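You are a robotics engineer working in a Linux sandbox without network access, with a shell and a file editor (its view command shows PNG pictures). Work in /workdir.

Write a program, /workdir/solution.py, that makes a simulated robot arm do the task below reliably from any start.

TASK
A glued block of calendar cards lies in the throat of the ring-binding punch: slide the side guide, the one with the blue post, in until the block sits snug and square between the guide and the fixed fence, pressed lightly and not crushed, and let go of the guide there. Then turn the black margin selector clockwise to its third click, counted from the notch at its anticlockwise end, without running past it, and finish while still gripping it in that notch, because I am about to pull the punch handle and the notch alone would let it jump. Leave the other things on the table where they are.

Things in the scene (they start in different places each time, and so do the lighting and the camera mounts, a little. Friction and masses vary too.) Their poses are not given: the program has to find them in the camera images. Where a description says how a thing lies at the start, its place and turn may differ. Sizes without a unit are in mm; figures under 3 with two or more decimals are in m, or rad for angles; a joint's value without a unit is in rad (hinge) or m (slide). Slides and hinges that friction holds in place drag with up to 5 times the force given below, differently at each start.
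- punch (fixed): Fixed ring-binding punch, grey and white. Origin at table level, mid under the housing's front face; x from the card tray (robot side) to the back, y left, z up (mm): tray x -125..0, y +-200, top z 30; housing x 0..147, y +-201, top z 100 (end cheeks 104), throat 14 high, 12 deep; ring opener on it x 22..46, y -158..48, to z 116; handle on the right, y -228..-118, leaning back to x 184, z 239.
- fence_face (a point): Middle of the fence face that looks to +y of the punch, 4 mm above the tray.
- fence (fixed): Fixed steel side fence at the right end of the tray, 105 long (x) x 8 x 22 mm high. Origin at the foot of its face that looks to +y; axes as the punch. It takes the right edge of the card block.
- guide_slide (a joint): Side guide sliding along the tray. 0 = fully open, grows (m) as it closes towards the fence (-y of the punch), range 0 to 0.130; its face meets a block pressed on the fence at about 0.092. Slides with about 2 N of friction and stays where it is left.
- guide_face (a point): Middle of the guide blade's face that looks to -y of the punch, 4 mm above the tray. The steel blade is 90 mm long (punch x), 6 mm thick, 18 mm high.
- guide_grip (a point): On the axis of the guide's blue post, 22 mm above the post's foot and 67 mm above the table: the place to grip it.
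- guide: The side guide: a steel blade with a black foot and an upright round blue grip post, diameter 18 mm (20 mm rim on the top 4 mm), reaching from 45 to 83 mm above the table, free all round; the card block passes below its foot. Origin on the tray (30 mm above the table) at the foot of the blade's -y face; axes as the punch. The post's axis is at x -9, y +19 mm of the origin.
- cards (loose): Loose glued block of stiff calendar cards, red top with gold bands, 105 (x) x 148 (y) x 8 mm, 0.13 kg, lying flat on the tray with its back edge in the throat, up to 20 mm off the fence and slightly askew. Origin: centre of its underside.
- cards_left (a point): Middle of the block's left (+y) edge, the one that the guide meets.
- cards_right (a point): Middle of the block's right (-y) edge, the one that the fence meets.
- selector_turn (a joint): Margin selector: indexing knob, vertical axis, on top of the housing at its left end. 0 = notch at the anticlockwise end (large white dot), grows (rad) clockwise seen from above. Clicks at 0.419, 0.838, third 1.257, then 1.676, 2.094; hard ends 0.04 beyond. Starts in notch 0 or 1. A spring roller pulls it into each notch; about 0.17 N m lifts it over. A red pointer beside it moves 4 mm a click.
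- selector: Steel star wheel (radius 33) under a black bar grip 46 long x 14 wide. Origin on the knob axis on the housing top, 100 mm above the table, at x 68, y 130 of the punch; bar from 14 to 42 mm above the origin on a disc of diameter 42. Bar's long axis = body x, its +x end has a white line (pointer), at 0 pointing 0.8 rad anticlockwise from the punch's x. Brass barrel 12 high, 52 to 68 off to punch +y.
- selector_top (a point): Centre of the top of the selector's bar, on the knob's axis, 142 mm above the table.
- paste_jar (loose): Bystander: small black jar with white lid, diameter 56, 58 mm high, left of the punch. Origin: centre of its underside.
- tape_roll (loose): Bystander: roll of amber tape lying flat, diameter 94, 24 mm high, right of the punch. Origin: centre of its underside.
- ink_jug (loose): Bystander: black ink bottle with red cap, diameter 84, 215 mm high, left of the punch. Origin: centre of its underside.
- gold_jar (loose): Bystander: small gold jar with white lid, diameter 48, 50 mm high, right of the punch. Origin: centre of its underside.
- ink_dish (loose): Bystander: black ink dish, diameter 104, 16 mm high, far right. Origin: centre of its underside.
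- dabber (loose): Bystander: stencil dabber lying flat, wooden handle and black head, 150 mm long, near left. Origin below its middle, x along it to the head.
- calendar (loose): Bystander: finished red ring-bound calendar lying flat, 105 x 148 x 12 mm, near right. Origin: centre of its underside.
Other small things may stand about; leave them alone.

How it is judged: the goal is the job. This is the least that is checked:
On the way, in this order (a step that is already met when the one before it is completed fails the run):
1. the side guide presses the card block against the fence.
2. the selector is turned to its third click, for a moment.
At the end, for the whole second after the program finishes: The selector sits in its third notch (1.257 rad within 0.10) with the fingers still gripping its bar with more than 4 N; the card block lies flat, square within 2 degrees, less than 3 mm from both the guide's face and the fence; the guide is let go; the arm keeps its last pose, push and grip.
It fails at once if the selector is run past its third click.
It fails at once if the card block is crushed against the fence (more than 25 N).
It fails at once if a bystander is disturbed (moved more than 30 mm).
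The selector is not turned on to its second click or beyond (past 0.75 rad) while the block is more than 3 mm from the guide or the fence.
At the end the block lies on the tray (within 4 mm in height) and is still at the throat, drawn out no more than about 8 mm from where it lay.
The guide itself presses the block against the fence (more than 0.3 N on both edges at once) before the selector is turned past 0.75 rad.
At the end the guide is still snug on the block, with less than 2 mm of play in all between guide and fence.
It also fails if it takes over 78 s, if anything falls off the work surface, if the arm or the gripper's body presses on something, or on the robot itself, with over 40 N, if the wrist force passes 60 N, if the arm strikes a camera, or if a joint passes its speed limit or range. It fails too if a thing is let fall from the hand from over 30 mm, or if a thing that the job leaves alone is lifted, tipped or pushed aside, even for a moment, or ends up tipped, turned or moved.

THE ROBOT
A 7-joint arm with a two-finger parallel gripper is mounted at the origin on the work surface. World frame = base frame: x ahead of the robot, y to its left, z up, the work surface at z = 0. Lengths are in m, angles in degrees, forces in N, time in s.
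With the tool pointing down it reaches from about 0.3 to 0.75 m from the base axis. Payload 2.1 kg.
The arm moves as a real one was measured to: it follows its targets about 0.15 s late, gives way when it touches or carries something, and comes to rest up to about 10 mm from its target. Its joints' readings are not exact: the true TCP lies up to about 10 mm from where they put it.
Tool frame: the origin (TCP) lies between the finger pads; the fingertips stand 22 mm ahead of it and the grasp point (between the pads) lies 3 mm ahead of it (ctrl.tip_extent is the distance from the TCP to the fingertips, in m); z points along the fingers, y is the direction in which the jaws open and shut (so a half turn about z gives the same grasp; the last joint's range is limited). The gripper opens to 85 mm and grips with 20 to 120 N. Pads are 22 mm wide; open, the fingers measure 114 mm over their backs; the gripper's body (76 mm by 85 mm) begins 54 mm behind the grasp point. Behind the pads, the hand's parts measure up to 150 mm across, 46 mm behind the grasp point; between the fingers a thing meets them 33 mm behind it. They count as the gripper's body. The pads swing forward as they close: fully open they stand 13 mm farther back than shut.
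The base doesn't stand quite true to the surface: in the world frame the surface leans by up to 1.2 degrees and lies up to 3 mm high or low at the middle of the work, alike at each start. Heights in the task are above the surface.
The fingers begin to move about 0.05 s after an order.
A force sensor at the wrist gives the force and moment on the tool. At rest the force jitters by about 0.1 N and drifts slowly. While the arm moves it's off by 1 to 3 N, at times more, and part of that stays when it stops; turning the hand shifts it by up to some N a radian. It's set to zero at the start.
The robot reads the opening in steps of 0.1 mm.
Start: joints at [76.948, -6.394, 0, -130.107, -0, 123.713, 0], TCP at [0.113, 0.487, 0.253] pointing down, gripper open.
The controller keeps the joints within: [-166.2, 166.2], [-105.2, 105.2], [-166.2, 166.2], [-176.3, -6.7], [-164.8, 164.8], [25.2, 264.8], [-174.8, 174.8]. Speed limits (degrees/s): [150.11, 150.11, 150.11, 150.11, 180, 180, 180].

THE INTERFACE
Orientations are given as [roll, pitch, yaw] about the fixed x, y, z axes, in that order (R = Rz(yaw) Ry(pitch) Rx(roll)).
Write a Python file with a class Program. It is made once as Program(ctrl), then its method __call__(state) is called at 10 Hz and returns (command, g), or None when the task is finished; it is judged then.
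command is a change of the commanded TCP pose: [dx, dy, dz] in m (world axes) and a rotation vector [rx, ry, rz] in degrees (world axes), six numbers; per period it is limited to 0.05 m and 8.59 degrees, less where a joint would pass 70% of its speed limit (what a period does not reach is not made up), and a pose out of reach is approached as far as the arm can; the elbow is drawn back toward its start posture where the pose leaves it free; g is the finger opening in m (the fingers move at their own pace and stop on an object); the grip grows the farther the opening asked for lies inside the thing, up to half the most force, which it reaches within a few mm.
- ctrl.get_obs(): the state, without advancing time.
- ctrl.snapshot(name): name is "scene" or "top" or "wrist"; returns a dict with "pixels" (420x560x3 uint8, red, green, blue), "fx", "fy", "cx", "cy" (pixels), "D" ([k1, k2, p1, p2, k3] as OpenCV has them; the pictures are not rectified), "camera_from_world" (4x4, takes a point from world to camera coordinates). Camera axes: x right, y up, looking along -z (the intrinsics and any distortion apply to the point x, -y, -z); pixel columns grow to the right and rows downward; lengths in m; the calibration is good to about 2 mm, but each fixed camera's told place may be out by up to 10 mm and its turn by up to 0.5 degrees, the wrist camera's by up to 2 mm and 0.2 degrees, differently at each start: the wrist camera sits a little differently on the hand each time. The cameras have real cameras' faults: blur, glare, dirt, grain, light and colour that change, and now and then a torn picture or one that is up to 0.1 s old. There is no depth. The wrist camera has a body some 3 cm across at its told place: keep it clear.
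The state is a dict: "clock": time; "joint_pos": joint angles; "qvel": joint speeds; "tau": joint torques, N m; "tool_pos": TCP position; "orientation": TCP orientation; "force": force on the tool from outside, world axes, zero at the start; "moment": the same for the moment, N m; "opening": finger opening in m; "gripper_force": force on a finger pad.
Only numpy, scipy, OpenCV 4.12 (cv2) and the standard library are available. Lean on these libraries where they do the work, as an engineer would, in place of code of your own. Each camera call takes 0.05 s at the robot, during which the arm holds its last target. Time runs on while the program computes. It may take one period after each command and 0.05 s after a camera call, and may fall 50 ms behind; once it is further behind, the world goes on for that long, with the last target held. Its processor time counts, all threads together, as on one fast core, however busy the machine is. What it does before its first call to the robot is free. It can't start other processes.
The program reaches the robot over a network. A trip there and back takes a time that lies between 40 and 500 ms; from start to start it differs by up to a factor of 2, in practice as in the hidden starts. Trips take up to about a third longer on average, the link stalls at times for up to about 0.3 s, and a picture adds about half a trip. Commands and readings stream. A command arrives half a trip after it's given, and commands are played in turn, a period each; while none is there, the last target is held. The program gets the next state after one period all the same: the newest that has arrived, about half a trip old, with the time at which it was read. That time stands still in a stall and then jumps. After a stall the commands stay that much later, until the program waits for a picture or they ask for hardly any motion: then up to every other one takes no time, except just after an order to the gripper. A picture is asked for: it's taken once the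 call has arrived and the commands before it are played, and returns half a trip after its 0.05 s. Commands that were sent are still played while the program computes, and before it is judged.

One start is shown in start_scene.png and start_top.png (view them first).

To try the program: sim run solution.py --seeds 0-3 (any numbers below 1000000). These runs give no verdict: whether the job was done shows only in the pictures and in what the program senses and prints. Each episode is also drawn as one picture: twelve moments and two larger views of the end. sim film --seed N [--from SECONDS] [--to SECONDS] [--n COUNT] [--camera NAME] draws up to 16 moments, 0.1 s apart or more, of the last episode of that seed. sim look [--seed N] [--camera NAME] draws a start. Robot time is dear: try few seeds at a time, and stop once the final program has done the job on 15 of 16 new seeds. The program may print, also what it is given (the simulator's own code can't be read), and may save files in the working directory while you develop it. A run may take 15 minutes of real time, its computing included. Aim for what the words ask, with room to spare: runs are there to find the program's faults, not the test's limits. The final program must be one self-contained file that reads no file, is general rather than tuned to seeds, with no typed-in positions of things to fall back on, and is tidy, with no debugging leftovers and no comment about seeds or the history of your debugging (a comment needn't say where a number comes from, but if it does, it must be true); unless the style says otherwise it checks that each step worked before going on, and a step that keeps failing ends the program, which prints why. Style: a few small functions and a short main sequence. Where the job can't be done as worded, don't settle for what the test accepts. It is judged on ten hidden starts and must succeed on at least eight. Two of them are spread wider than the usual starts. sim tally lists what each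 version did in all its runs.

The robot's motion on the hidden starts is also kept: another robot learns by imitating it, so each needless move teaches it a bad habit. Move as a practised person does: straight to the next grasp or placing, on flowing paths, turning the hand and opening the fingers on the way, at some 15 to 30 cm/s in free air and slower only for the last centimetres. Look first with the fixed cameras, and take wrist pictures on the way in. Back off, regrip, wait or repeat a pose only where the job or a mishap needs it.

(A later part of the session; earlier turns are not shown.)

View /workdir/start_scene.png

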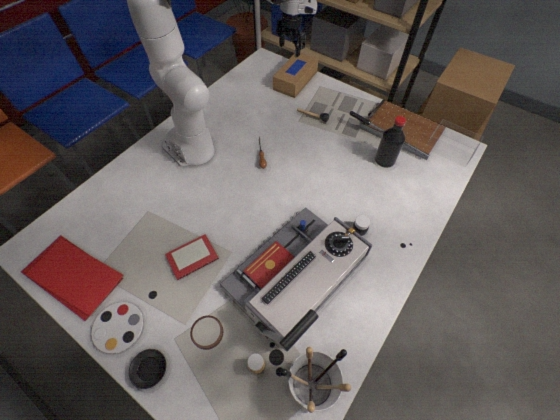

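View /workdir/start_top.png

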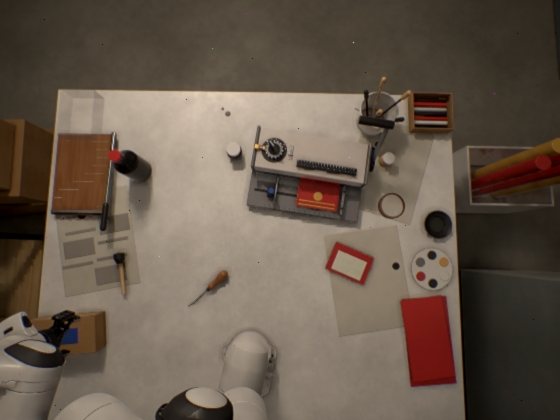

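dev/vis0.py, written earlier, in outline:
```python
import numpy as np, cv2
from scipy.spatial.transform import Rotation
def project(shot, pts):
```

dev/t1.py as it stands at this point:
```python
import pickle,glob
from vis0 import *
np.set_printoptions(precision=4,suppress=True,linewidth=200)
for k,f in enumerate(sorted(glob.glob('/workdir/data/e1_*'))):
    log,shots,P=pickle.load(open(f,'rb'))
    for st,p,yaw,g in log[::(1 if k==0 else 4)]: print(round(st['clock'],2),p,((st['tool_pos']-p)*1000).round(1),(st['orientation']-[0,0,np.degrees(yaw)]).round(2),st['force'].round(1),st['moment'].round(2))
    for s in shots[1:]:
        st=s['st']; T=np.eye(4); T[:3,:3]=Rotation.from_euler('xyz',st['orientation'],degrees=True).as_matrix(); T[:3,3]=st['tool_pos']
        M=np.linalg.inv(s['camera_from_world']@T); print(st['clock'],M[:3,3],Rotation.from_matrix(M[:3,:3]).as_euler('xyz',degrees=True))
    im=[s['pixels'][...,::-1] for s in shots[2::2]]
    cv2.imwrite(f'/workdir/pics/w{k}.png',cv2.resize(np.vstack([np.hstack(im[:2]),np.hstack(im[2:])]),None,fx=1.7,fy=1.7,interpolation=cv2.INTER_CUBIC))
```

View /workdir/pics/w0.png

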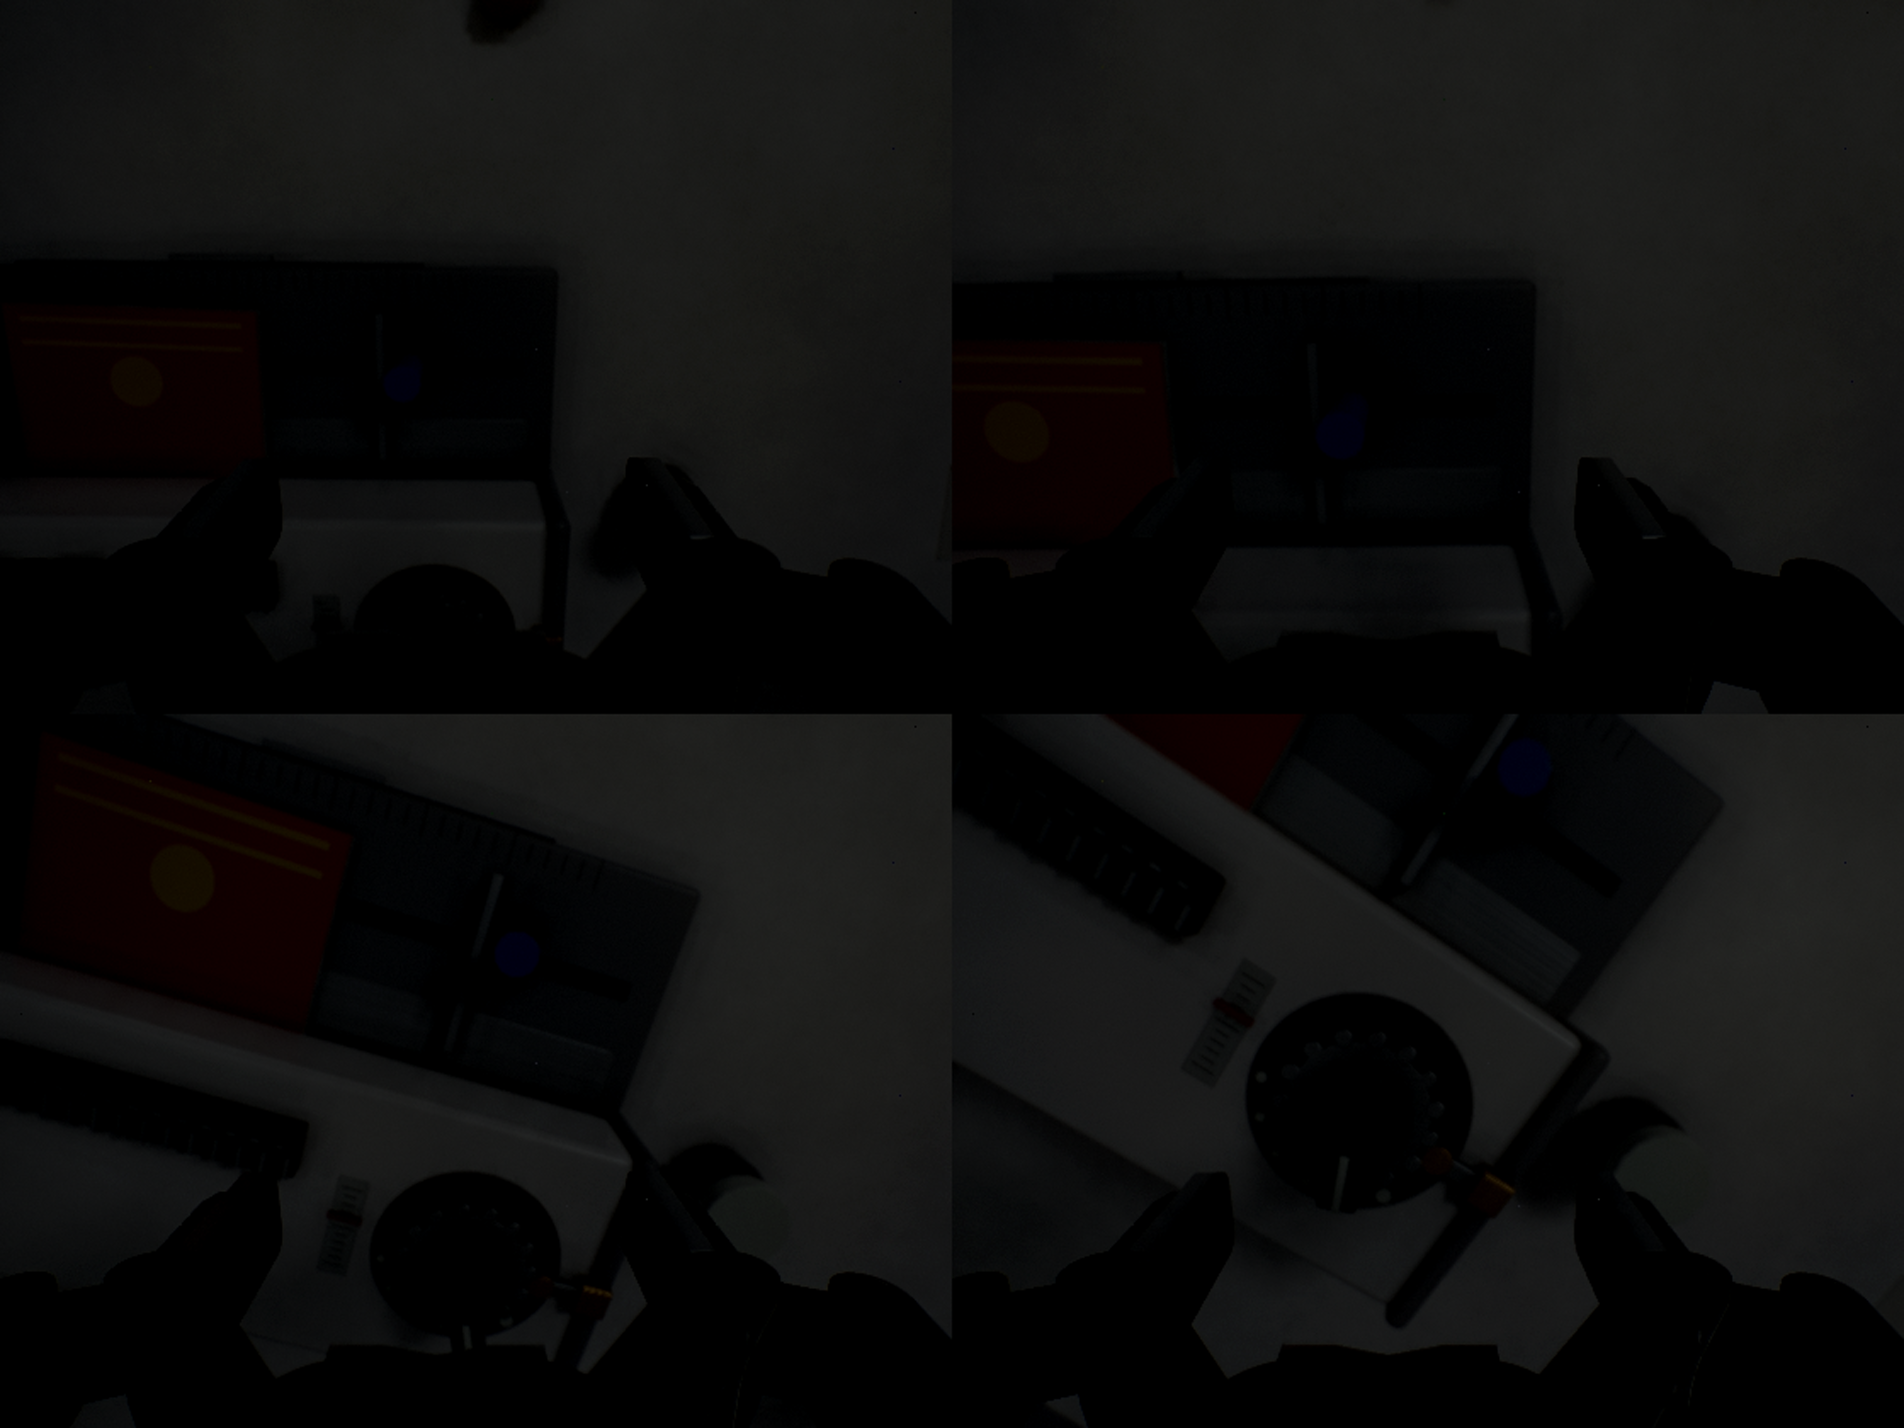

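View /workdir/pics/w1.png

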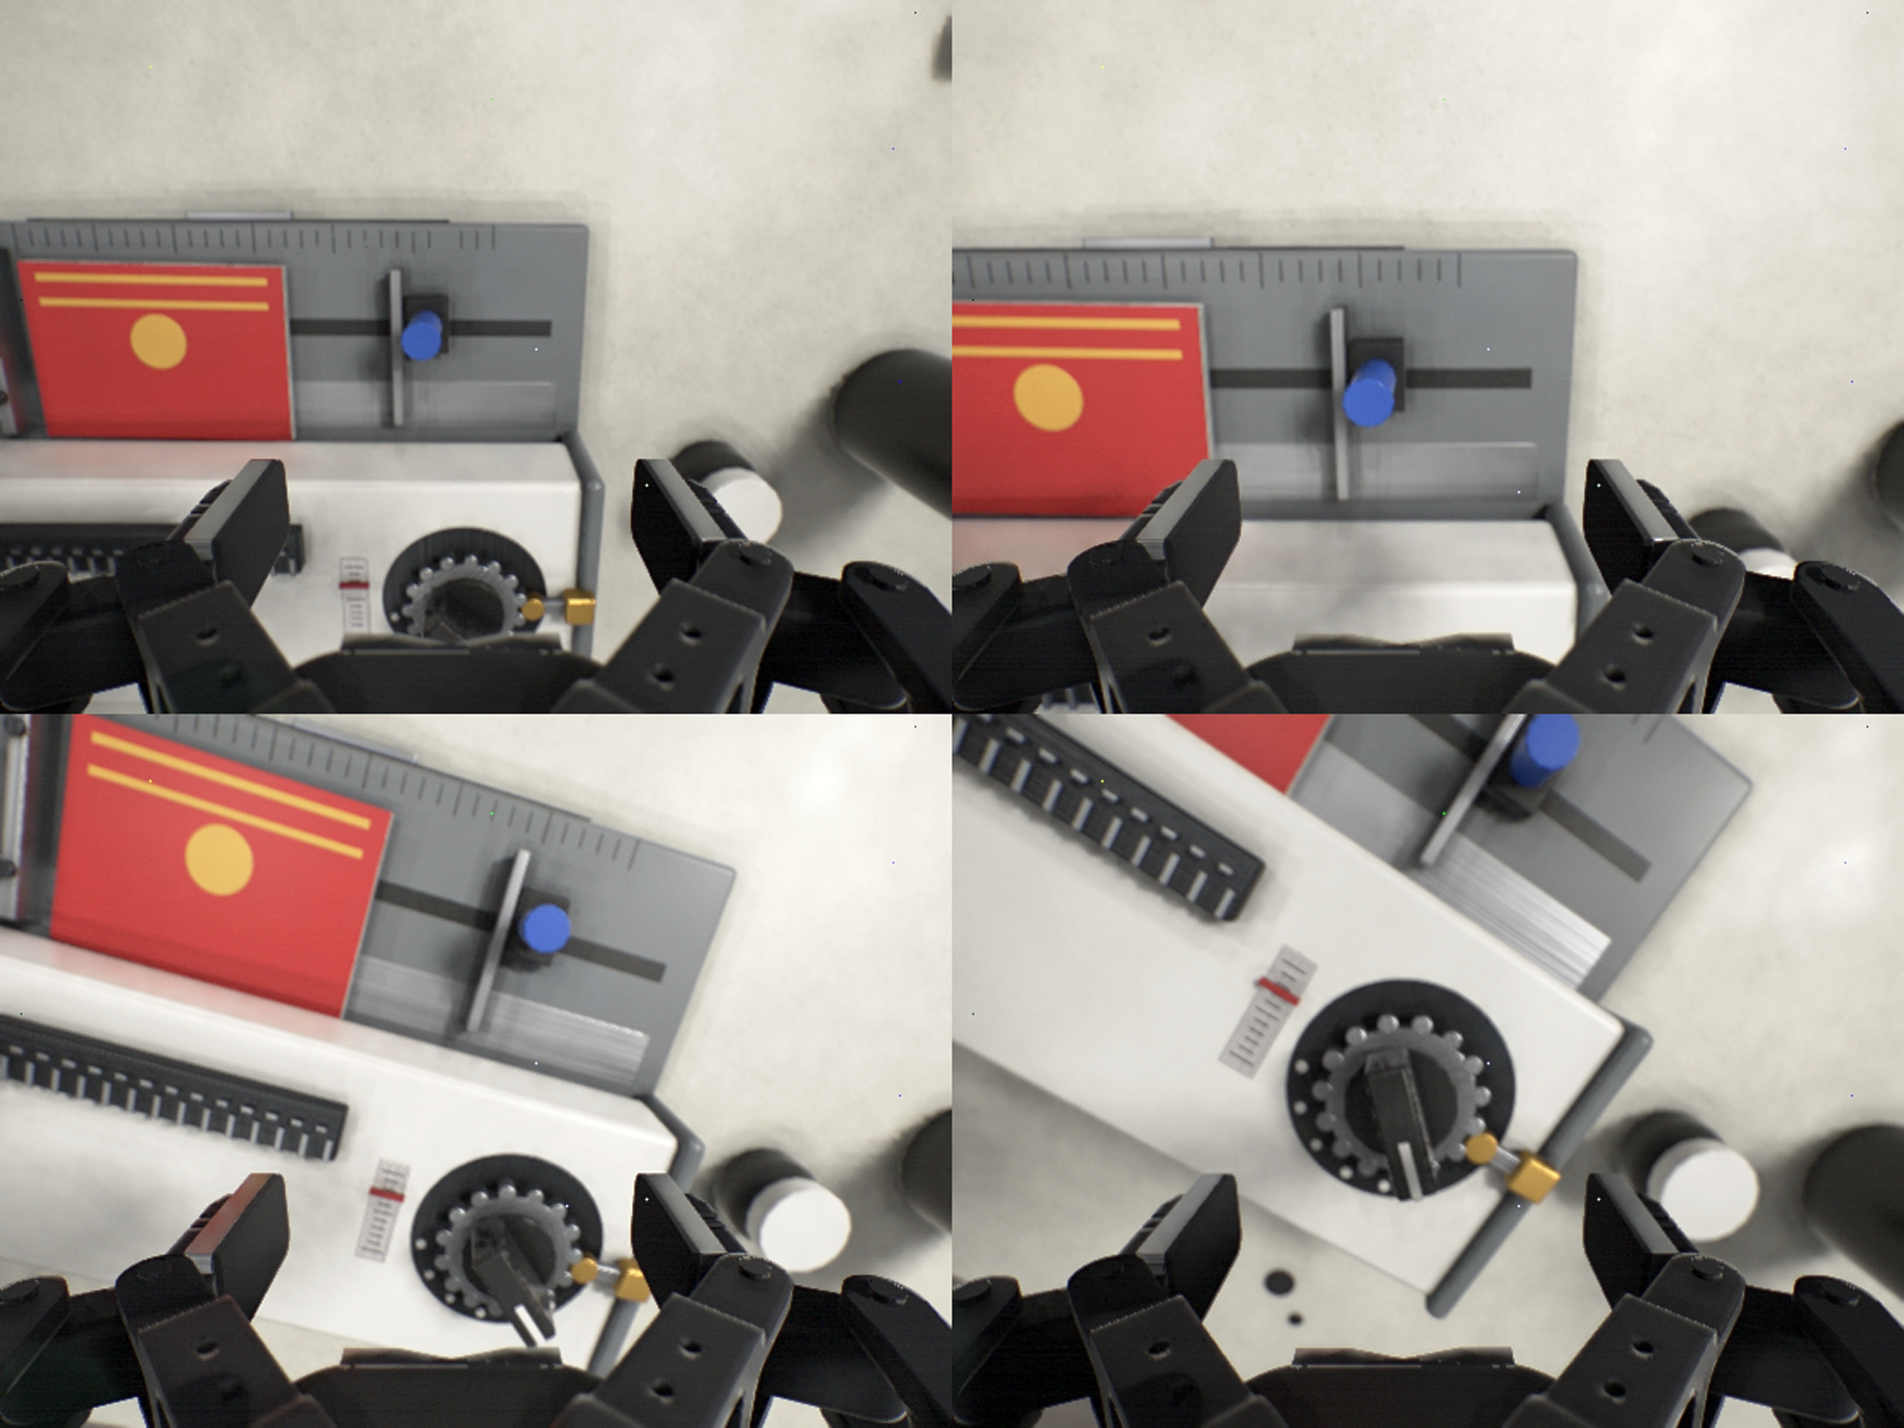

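```bash
cd /workdir; mkdir -p data/wr; for s in $(seq 0 29); do p=$(sim look --seed $s --camera wrist | awk '{print $2}'); mv $p data/wr/$s.png; done
python3 -c "
import cv2,numpy as np,pickle
out=[cv2.resize(cv2.imread(f'data/wr/{s}.png'),None,fx=.5,fy=.5,interpolation=cv2.INTER_AREA) for s in range(30)]
cv2.imwrite('pics/m.png',np.vstack([np.hstack(out[i:i+6]) for i in range(0,30,6)]))
log,shots,P=pickle.load(open('data/e1_550.pkl','rb'))
print([s['pixels'].mean() for s in shots])
im=[(255*np.clip(s['pixels'][...,::-1]/32.,0,1)**.6).astype(np.uint8) for s in shots[1::2]]
cv2.imwrite('pics/w0.png',cv2.resize(np.vstack([np.hstack(im[:2]),np.hstack(im[2:])]),None,fx=1.7,fy=1.7,interpolation=cv2.INTER_CUBIC))
p=shots[2]['pixels']; print(p[225,237],p[200,280],p[250,50],p[100,280])
"
```

View /workdir/pics/m.png

View /workdir/pics/w0.png

View /workdir/pics/film_3_1.png

```text
[np.float64(138.2072803287982), np.float64(12.944773242630385), np.float64(13.045739795918367), np.float64(13.838509070294785), np.float64(13.934975907029479), np.float64(15.25485969387755), np.float64(11.90671060090703), np.float64(12.903640873015872), np.float64(13.996211734693878)]
[ 0  0 14] [1 2 3] [5 0 0] [26 26 24]
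```

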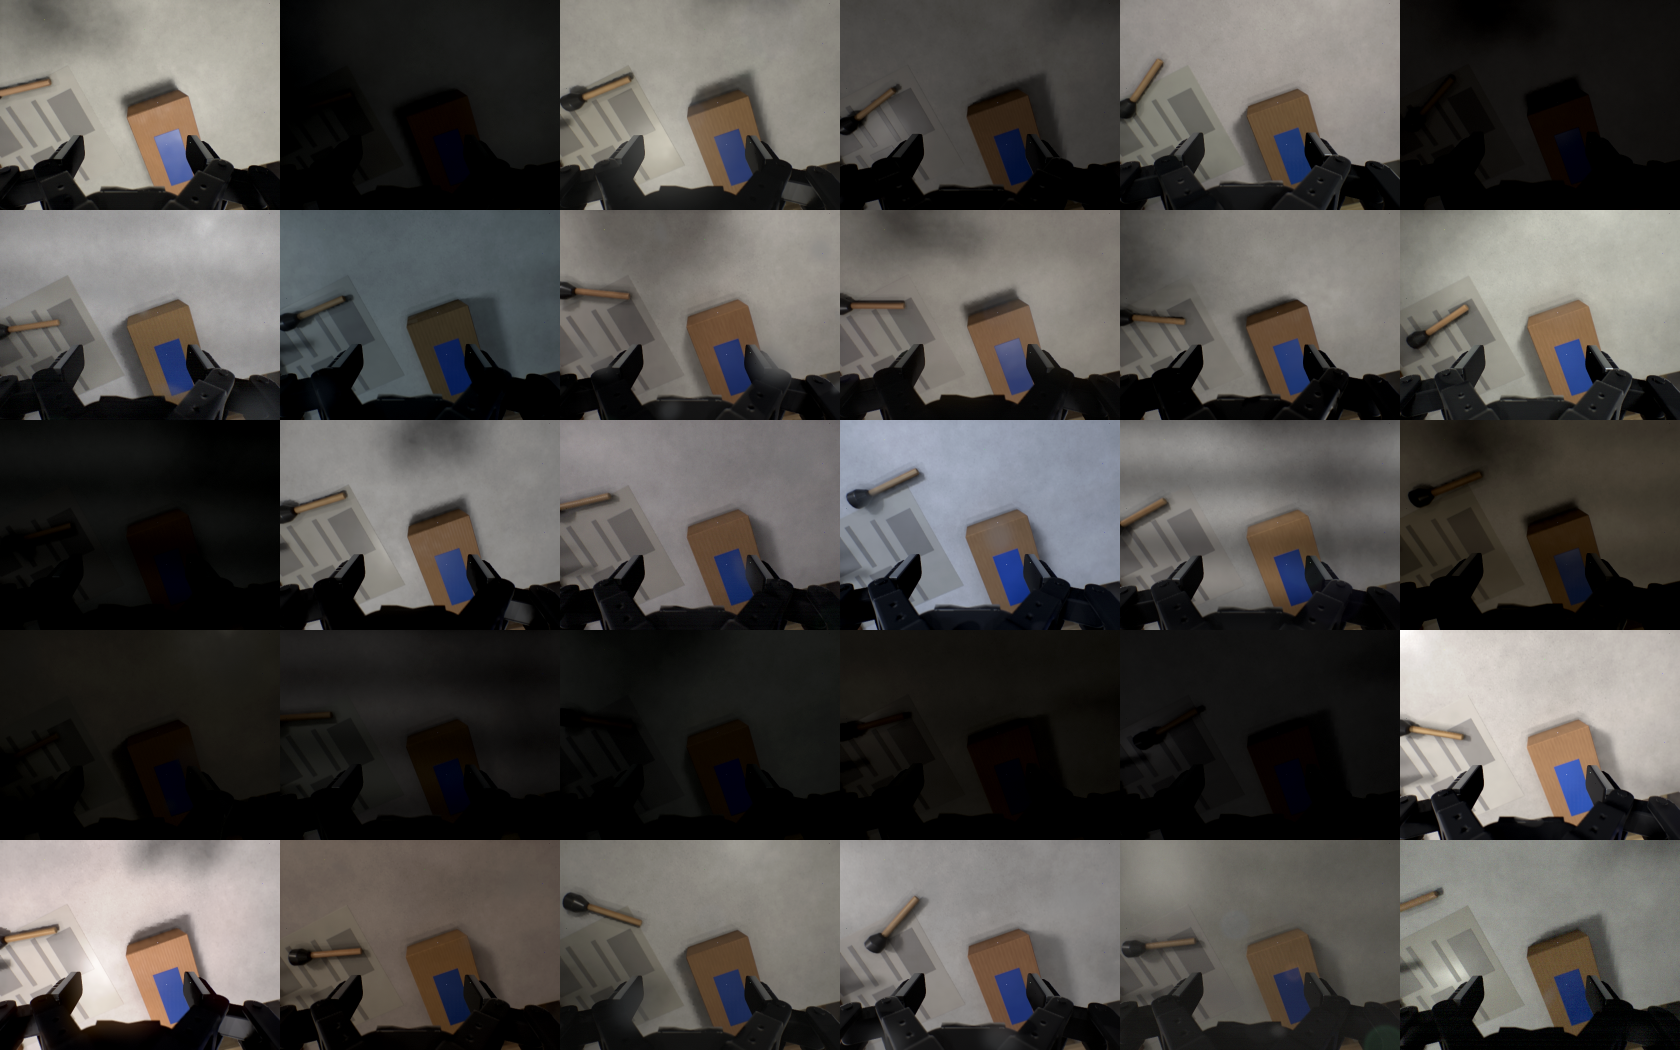

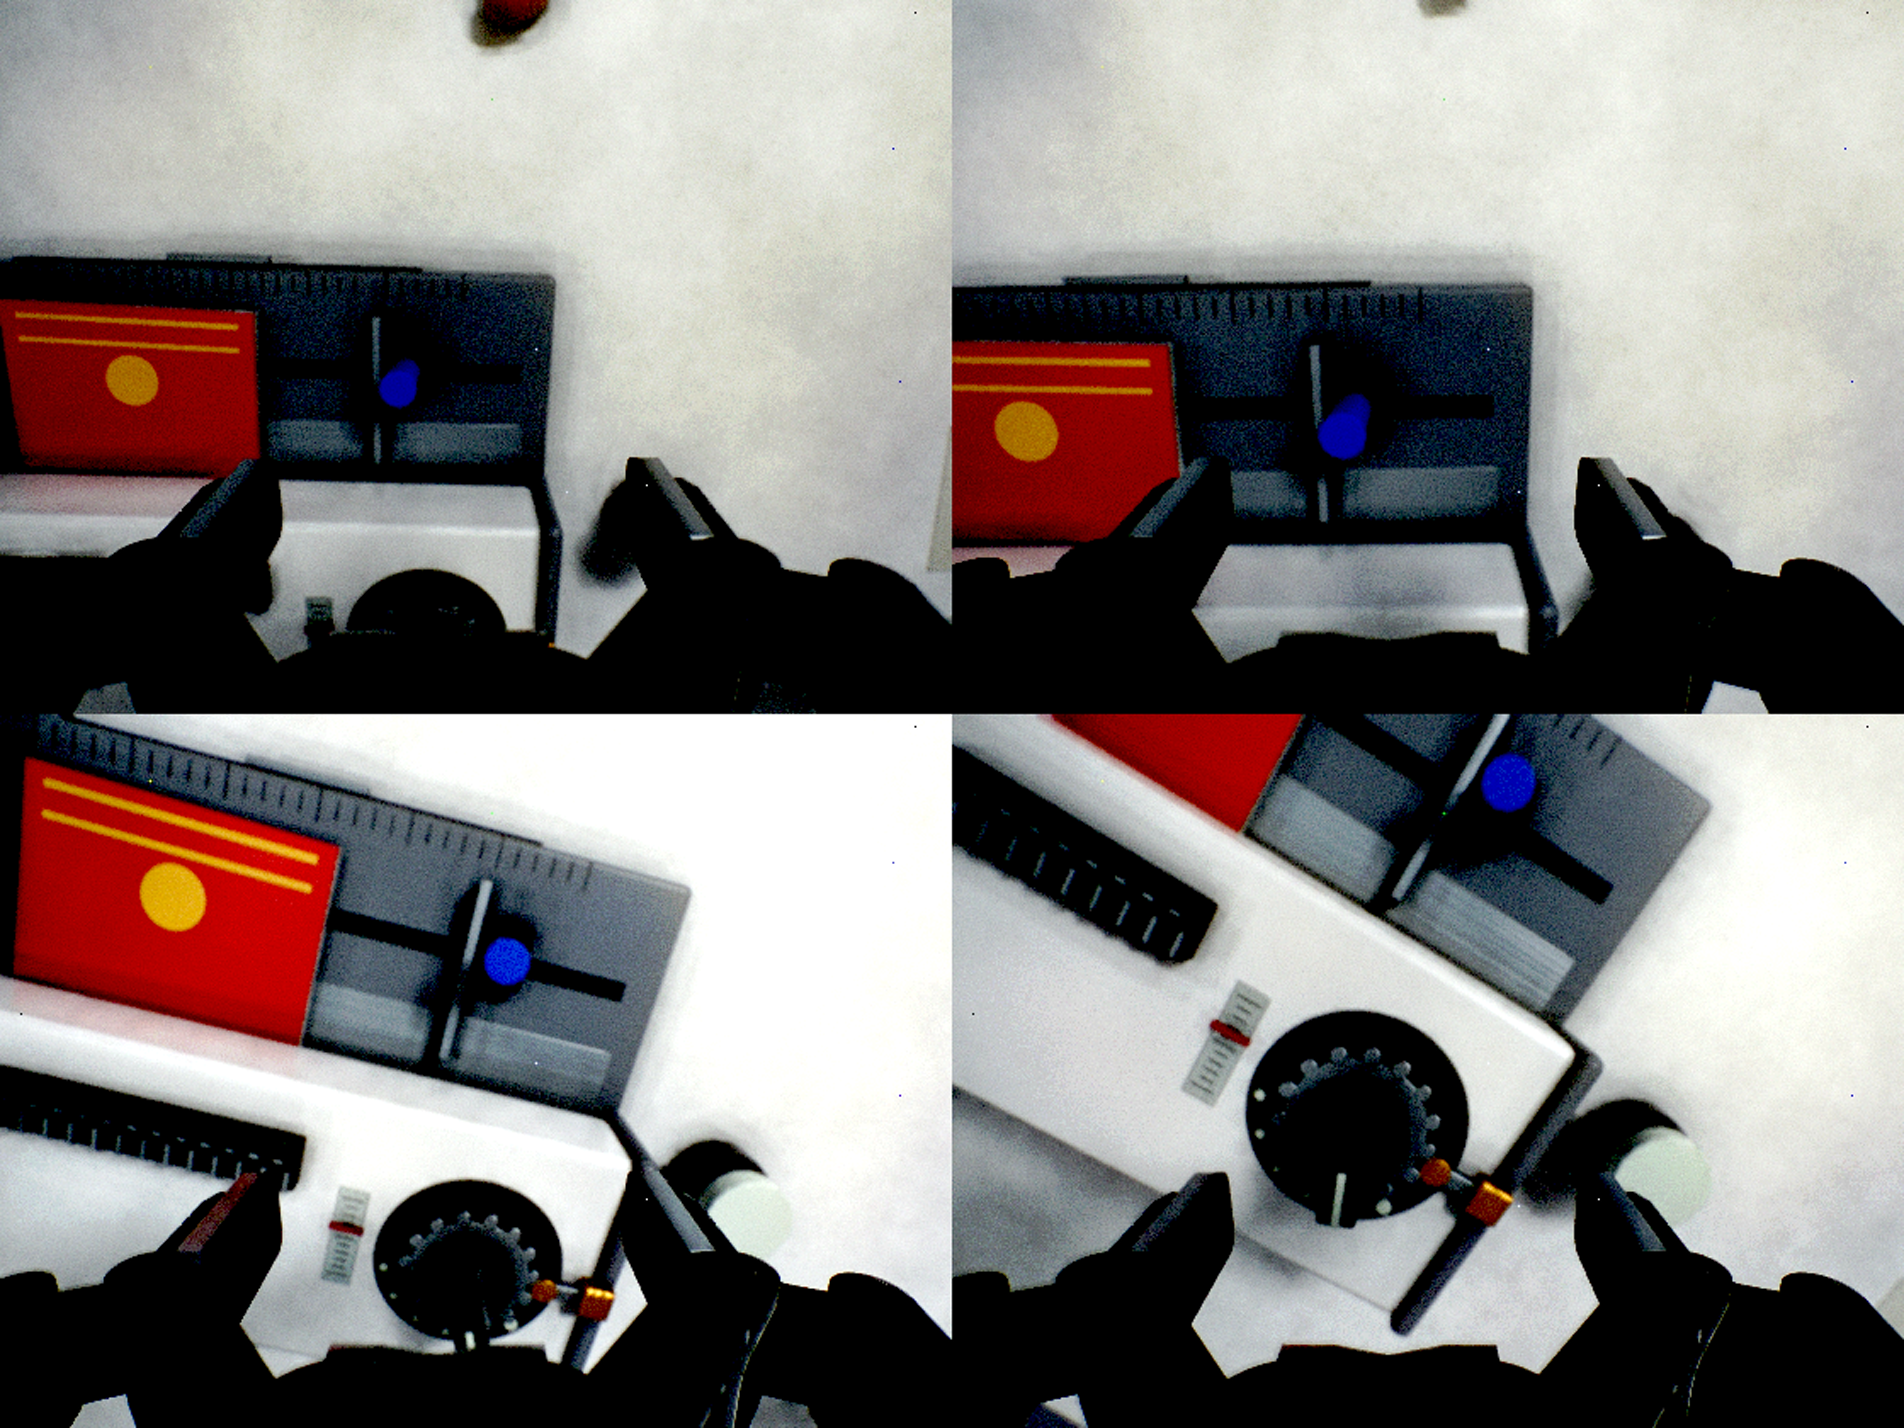

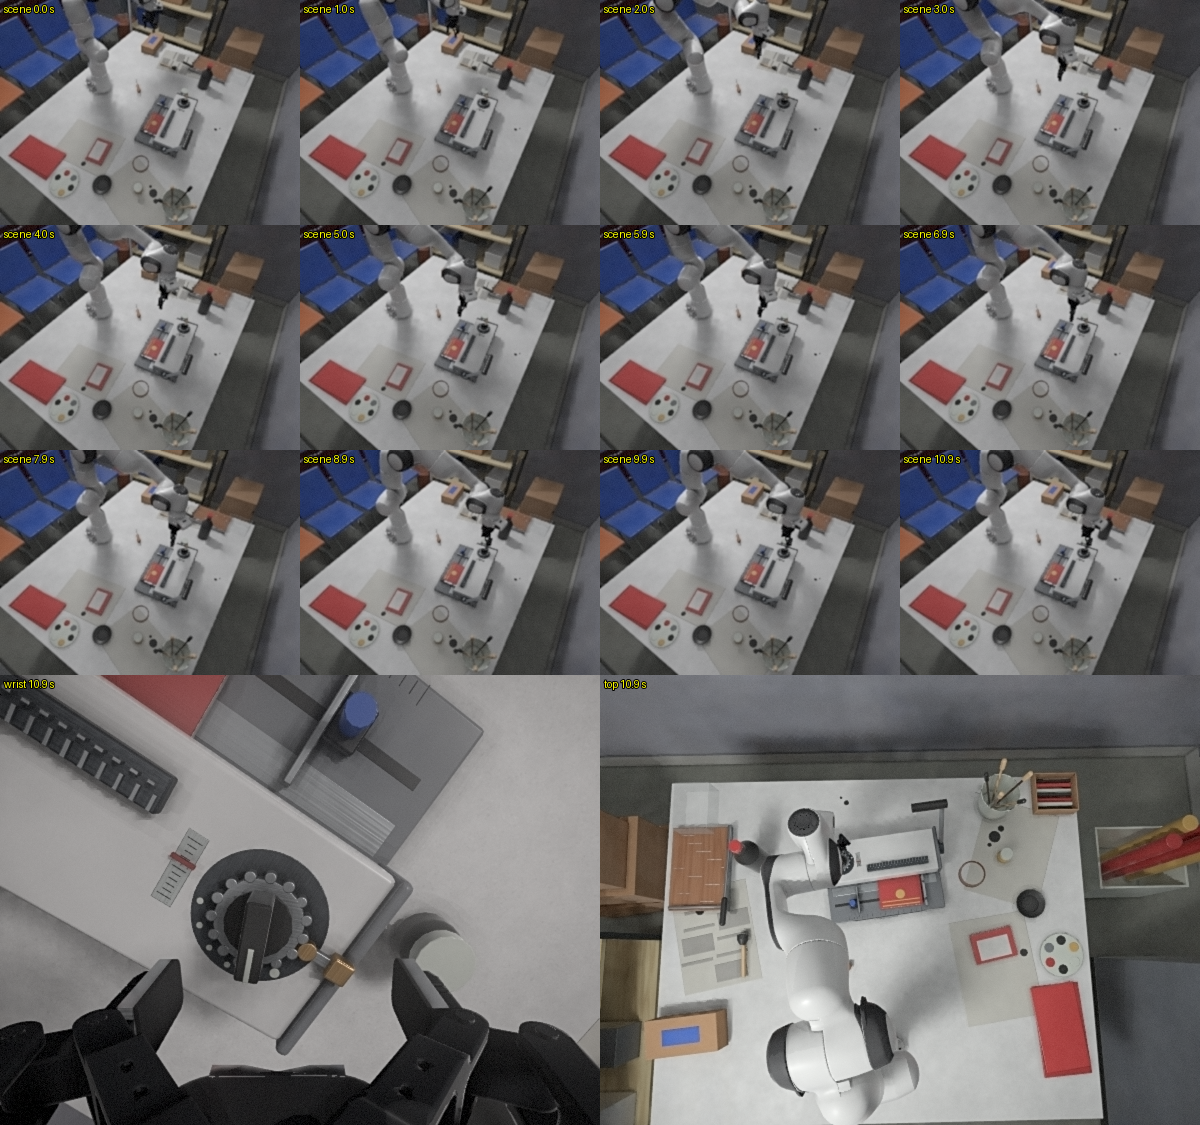

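```bash
cd /workdir/dev; cat > vis1.py <<'E'
from vis0 import *
from scipy.optimize import least_squares
from scipy.ndimage import map_coordinates
def place(pose,pts):
    return np.asarray(pts,float)@Rotation.from_euler('xyz',pose[3:]).as_matrix().T+pose[:3]
def levelled(shot):
    im=cv2.GaussianBlur(cv2.medianBlur(shot['pixels'],3).astype(np.float32),(0,0),0.8)
    return np.sqrt(im/np.maximum(np.percentile(im[::4,::4],85,axis=(0,1)),1).astype(np.float32)+0.02)
def sample(im,uv): return map_coordinates(im,[uv[...,1],uv[...,0]],order=1,mode='nearest')
def line(a,b,n):
    k=int(np.linalg.norm(np.subtract(a,b))/4)
    return np.hstack([np.linspace(a,b,k)/1000,np.tile(n,(k,1))])
def circ(r):
    a=np.linspace(0,2*np.pi,72,endpoint=False); n=np.c_[np.cos(a),np.sin(a),0*a]; n=n[n[:,1]<0.9]
    return np.hstack([np.array([.068,.13,.101])+r*n,n])
G=dict(front=line((-125,135,29),(-125,192,29),(-1,0,0)),side=line((-118,200,29),(-12,200,29),(0,1,0)),
 throat=line((0,-100,44),(0,185,44),(1,0,0)),dial=circ(.045),cheek=line((10,193,102),(140,193,102),(0,-1,0)),
 opener=line((22,-150,100),(22,44,100),(-1,0,0)))
def visible(uv):
    u,v=uv.T
    return (u>8)&(u<552)&(v>8)&((v<260)|((abs(u-270)<90)&(v<362)))
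def edges(shot,g,pose,E,reach):
    uv=project(shot,place(pose,E[:,:3]))
    t=project(shot,place(pose,E[:,:3]+1e-3*np.cross(E[:,3:],[0,0,1])))-uv
    n=np.c_[t[:,1],-t[:,0]]; n/=np.linalg.norm(n,axis=1)[:,None]
    s=np.arange(-reach,reach+.1,.25)
    P=uv[:,None]+s[:,None]*n[:,None]
    d=sample(g,P+n[:,None])-sample(g,P-n[:,None])
    return uv,n,s[d.argmax(1)],d.max(1)
def fit(shot,pose0,E):
    g=levelled(shot)[...,1]
    best=(-1e9,)
    sh=np.stack(np.meshgrid(*[np.arange(-36,37,3.)]*2),-1).reshape(-1,1,2)
    gb=cv2.GaussianBlur(g,(0,0),2); gx=cv2.Sobel(gb,-1,1,0); gy=cv2.Sobel(gb,-1,0,1)
    for dy in np.radians([-3,-1.5,0,1.5,3]):
        p=pose0+[0,0,0,0,0,dy]
        uv,n,_,_=edges(shot,g,p,E[::2],0); ok=visible(uv)
        d=np.stack(np.meshgrid(*[np.arange(-.03,.031,.003)]*2,[0]),-1).reshape(-1,1,3)
        q=project(shot,place(p,E[::2][ok,:3])+d)
        sc=np.clip(sample(gx,q)*n[ok,0]+sample(gy,q)*n[ok,1],-.4,.4).mean(1)
        if sc.max()>best[0]: best=(sc.max(),p+np.r_[d[sc.argmax(),0],0,0,0])
    pose=best[1]
    for reach in (8,4,3):
        uv,n,off,st=edges(shot,g,pose,E,reach); ok=visible(uv)&(st>0.04); tg=uv+off[:,None]*n
        f=lambda p:np.r_[((project(shot,place(p,E[ok,:3]))-tg[ok])*n[ok]).sum(1),(p-pose0)/[.02,.02,.01,.004,.004,.05]]
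        r=least_squares(f,pose,loss='soft_l1',x_scale=.01); pose=r.x
    return pose,g,np.mean(abs(r.fun[:-6])<1)
E
cat > t2.py <<'E'
import pickle,glob,time
from vis1 import *
np.set_printoptions(precision=2,suppress=True,linewidth=200)
E=np.vstack(list(G.values()))
for k,f in enumerate(sorted(glob.glob('/workdir/data/e1_*'))):
    log,shots,P=pickle.load(open(f,'rb')); print(P)
    for i,s in enumerate(shots[1:]):
        t=time.time(); pose,g,q=fit(s,np.array([P[0],P[1],0,0,0,P[2]]),E); t=time.time()-t
        o={}
        for n,e in G.items():
            uv,_,off,st=edges(s,g,pose,e,4); ok=visible(uv)
            if ok.sum()>3:o[n]=float(np.median(off[ok]))
        print(pose[:3]*1000,np.degrees(pose[3:]),round(q,2),round(t,3),o)
        if k==1 and i in(1,5,7):
            z=.03 if i<7 else .1
            X,Y=np.mgrid[150:-140:-1/3,220:-160:-1/3]/1000
            uv=project(s,place(pose,np.stack([X,Y,0*X+z],-1))).astype(np.float32)
            im=cv2.remap(s['pixels'][...,::-1],uv,None,cv2.INTER_CUBIC)
            for x in range(-140,150,20): cv2.line(im,(0,(150-x)*3),(12,(150-x)*3),(0,160,0)); cv2.putText(im,str(x),(14,(150-x)*3+4),0,.4,(0,160,0))
            for y in range(-140,220,20):
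                cv2.putText(im,str(y),((220-y)*3-10,12),0,.4,(0,160,0))
                for x in range(-140,150,20): cv2.circle(im,((220-y)*3,(150-x)*3),1,(0,255,0))
            cv2.imwrite(f'/workdir/pics/r{i}.png',im)
E
python3 t2.py
```

View /workdir/pics/r5.png

View /workdir/pics/r7.png

```text
(np.float64(0.5500000000000004), np.float64(-0.024999999999999467), np.float64(0.13962634015954636))
[574.87 -42.12   5.8 ] [-0.01 -0.38  9.15] 0.55 0.058 {'front': 1.0, 'side': 0.125, 'throat': 1.0, 'dial': 1.125, 'cheek': 3.75}
[574.42 -42.7    6.32] [ 0.   -0.28  9.07] 0.47 0.05 {'front': 1.125, 'side': 0.125, 'throat': 1.0, 'dial': 1.0, 'cheek': 4.0}
[570.49 -42.41  12.27] [-0.06  0.01  8.76] 0.99 0.044 {'front': -0.125, 'side': 0.0, 'throat': 0.0}
[570.21 -42.36  11.38] [-0.07  0.02  8.65] 0.97 0.039 {'front': 0.0, 'side': 0.0, 'throat': 0.0}
[573.83 -42.75   0.22] [-0.27 -0.19  8.83] 0.79 0.065 {'front': 1.0, 'side': -0.5, 'throat': 0.25, 'dial': -0.5, 'cheek': 4.0, 'opener': 0.5}
[573.7  -43.35   1.93] [-0.56 -0.75  8.63] 0.79 0.062 {'front': 1.125, 'side': -0.5, 'throat': 0.25, 'dial': -0.5, 'cheek': 4.0, 'opener': 0.5}
[573.14 -43.63  -3.44] [-0.16  0.23  8.29] 0.65 0.065 {'front': 0.0, 'side': 0.25, 'throat': -0.5, 'dial': 0.5, 'cheek': 2.0, 'opener': 0.5}
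[571.95 -44.42  -1.55] [-0.73  0.26  7.94] 0.69 0.064 {'front': 0.25, 'side': 0.0, 'throat': 0.0, 'dial': 0.5, 'cheek': 2.0, 'opener': 0.5}
(np.float64(0.6150000000000004), np.float64(-0.034999999999999476), np.float64(-0.06981317007977318))
[623.61 -38.34   4.59] [ 0.05  0.15 -2.68] 0.67 0.055 {'front': 1.5, 'side': 0.0, 'throat': 0.5, 'dial': 0.25, 'cheek': 3.5}
[623.54 -38.66   4.78] [ 0.08  0.15 -2.74] 0.77 0.056 {'front': 1.25, 'side': 0.0, 'throat': 0.75, 'dial': 0.25, 'cheek': 4.0}
[619.43 -38.65  12.35] [ 0.01 -0.   -3.01] 1.0 0.038 {'front': 0.0, 'side': 0.0, 'throat': 0.0}
[620.17 -38.09  10.99] [-0.04  0.01 -2.87] 1.0 0.038 {'front': 0.0, 'side': 0.0, 'throat': 0.0}
[620.85 -39.49   3.69] [-1.23 -0.21 -3.34] 0.9 0.058 {'front': 1.0, 'side': -0.5, 'throat': 0.25, 'dial': -0.5, 'opener': 0.5}
[620.32 -40.04   4.96] [-1.42 -0.34 -3.51] 0.88 0.054 {'front': 1.0, 'side': -0.5, 'throat': 0.25, 'dial': -0.5, 'opener': 0.375}
[619.85 -39.9   -0.68] [-0.86  0.42 -3.64] 0.7 0.054 {'front': -0.25, 'side': 0.25, 'throat': -0.25, 'dial': 0.75, 'cheek': 1.5, 'opener': 0.125}
[616.04 -42.04   7.58] [-3.01  0.9  -4.41] 0.58 0.049 {'front': -2.625, 'side': 0.375, 'throat': -1.5, 'dial': 0.0, 'cheek': 1.625, 'opener': -0.25}
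```

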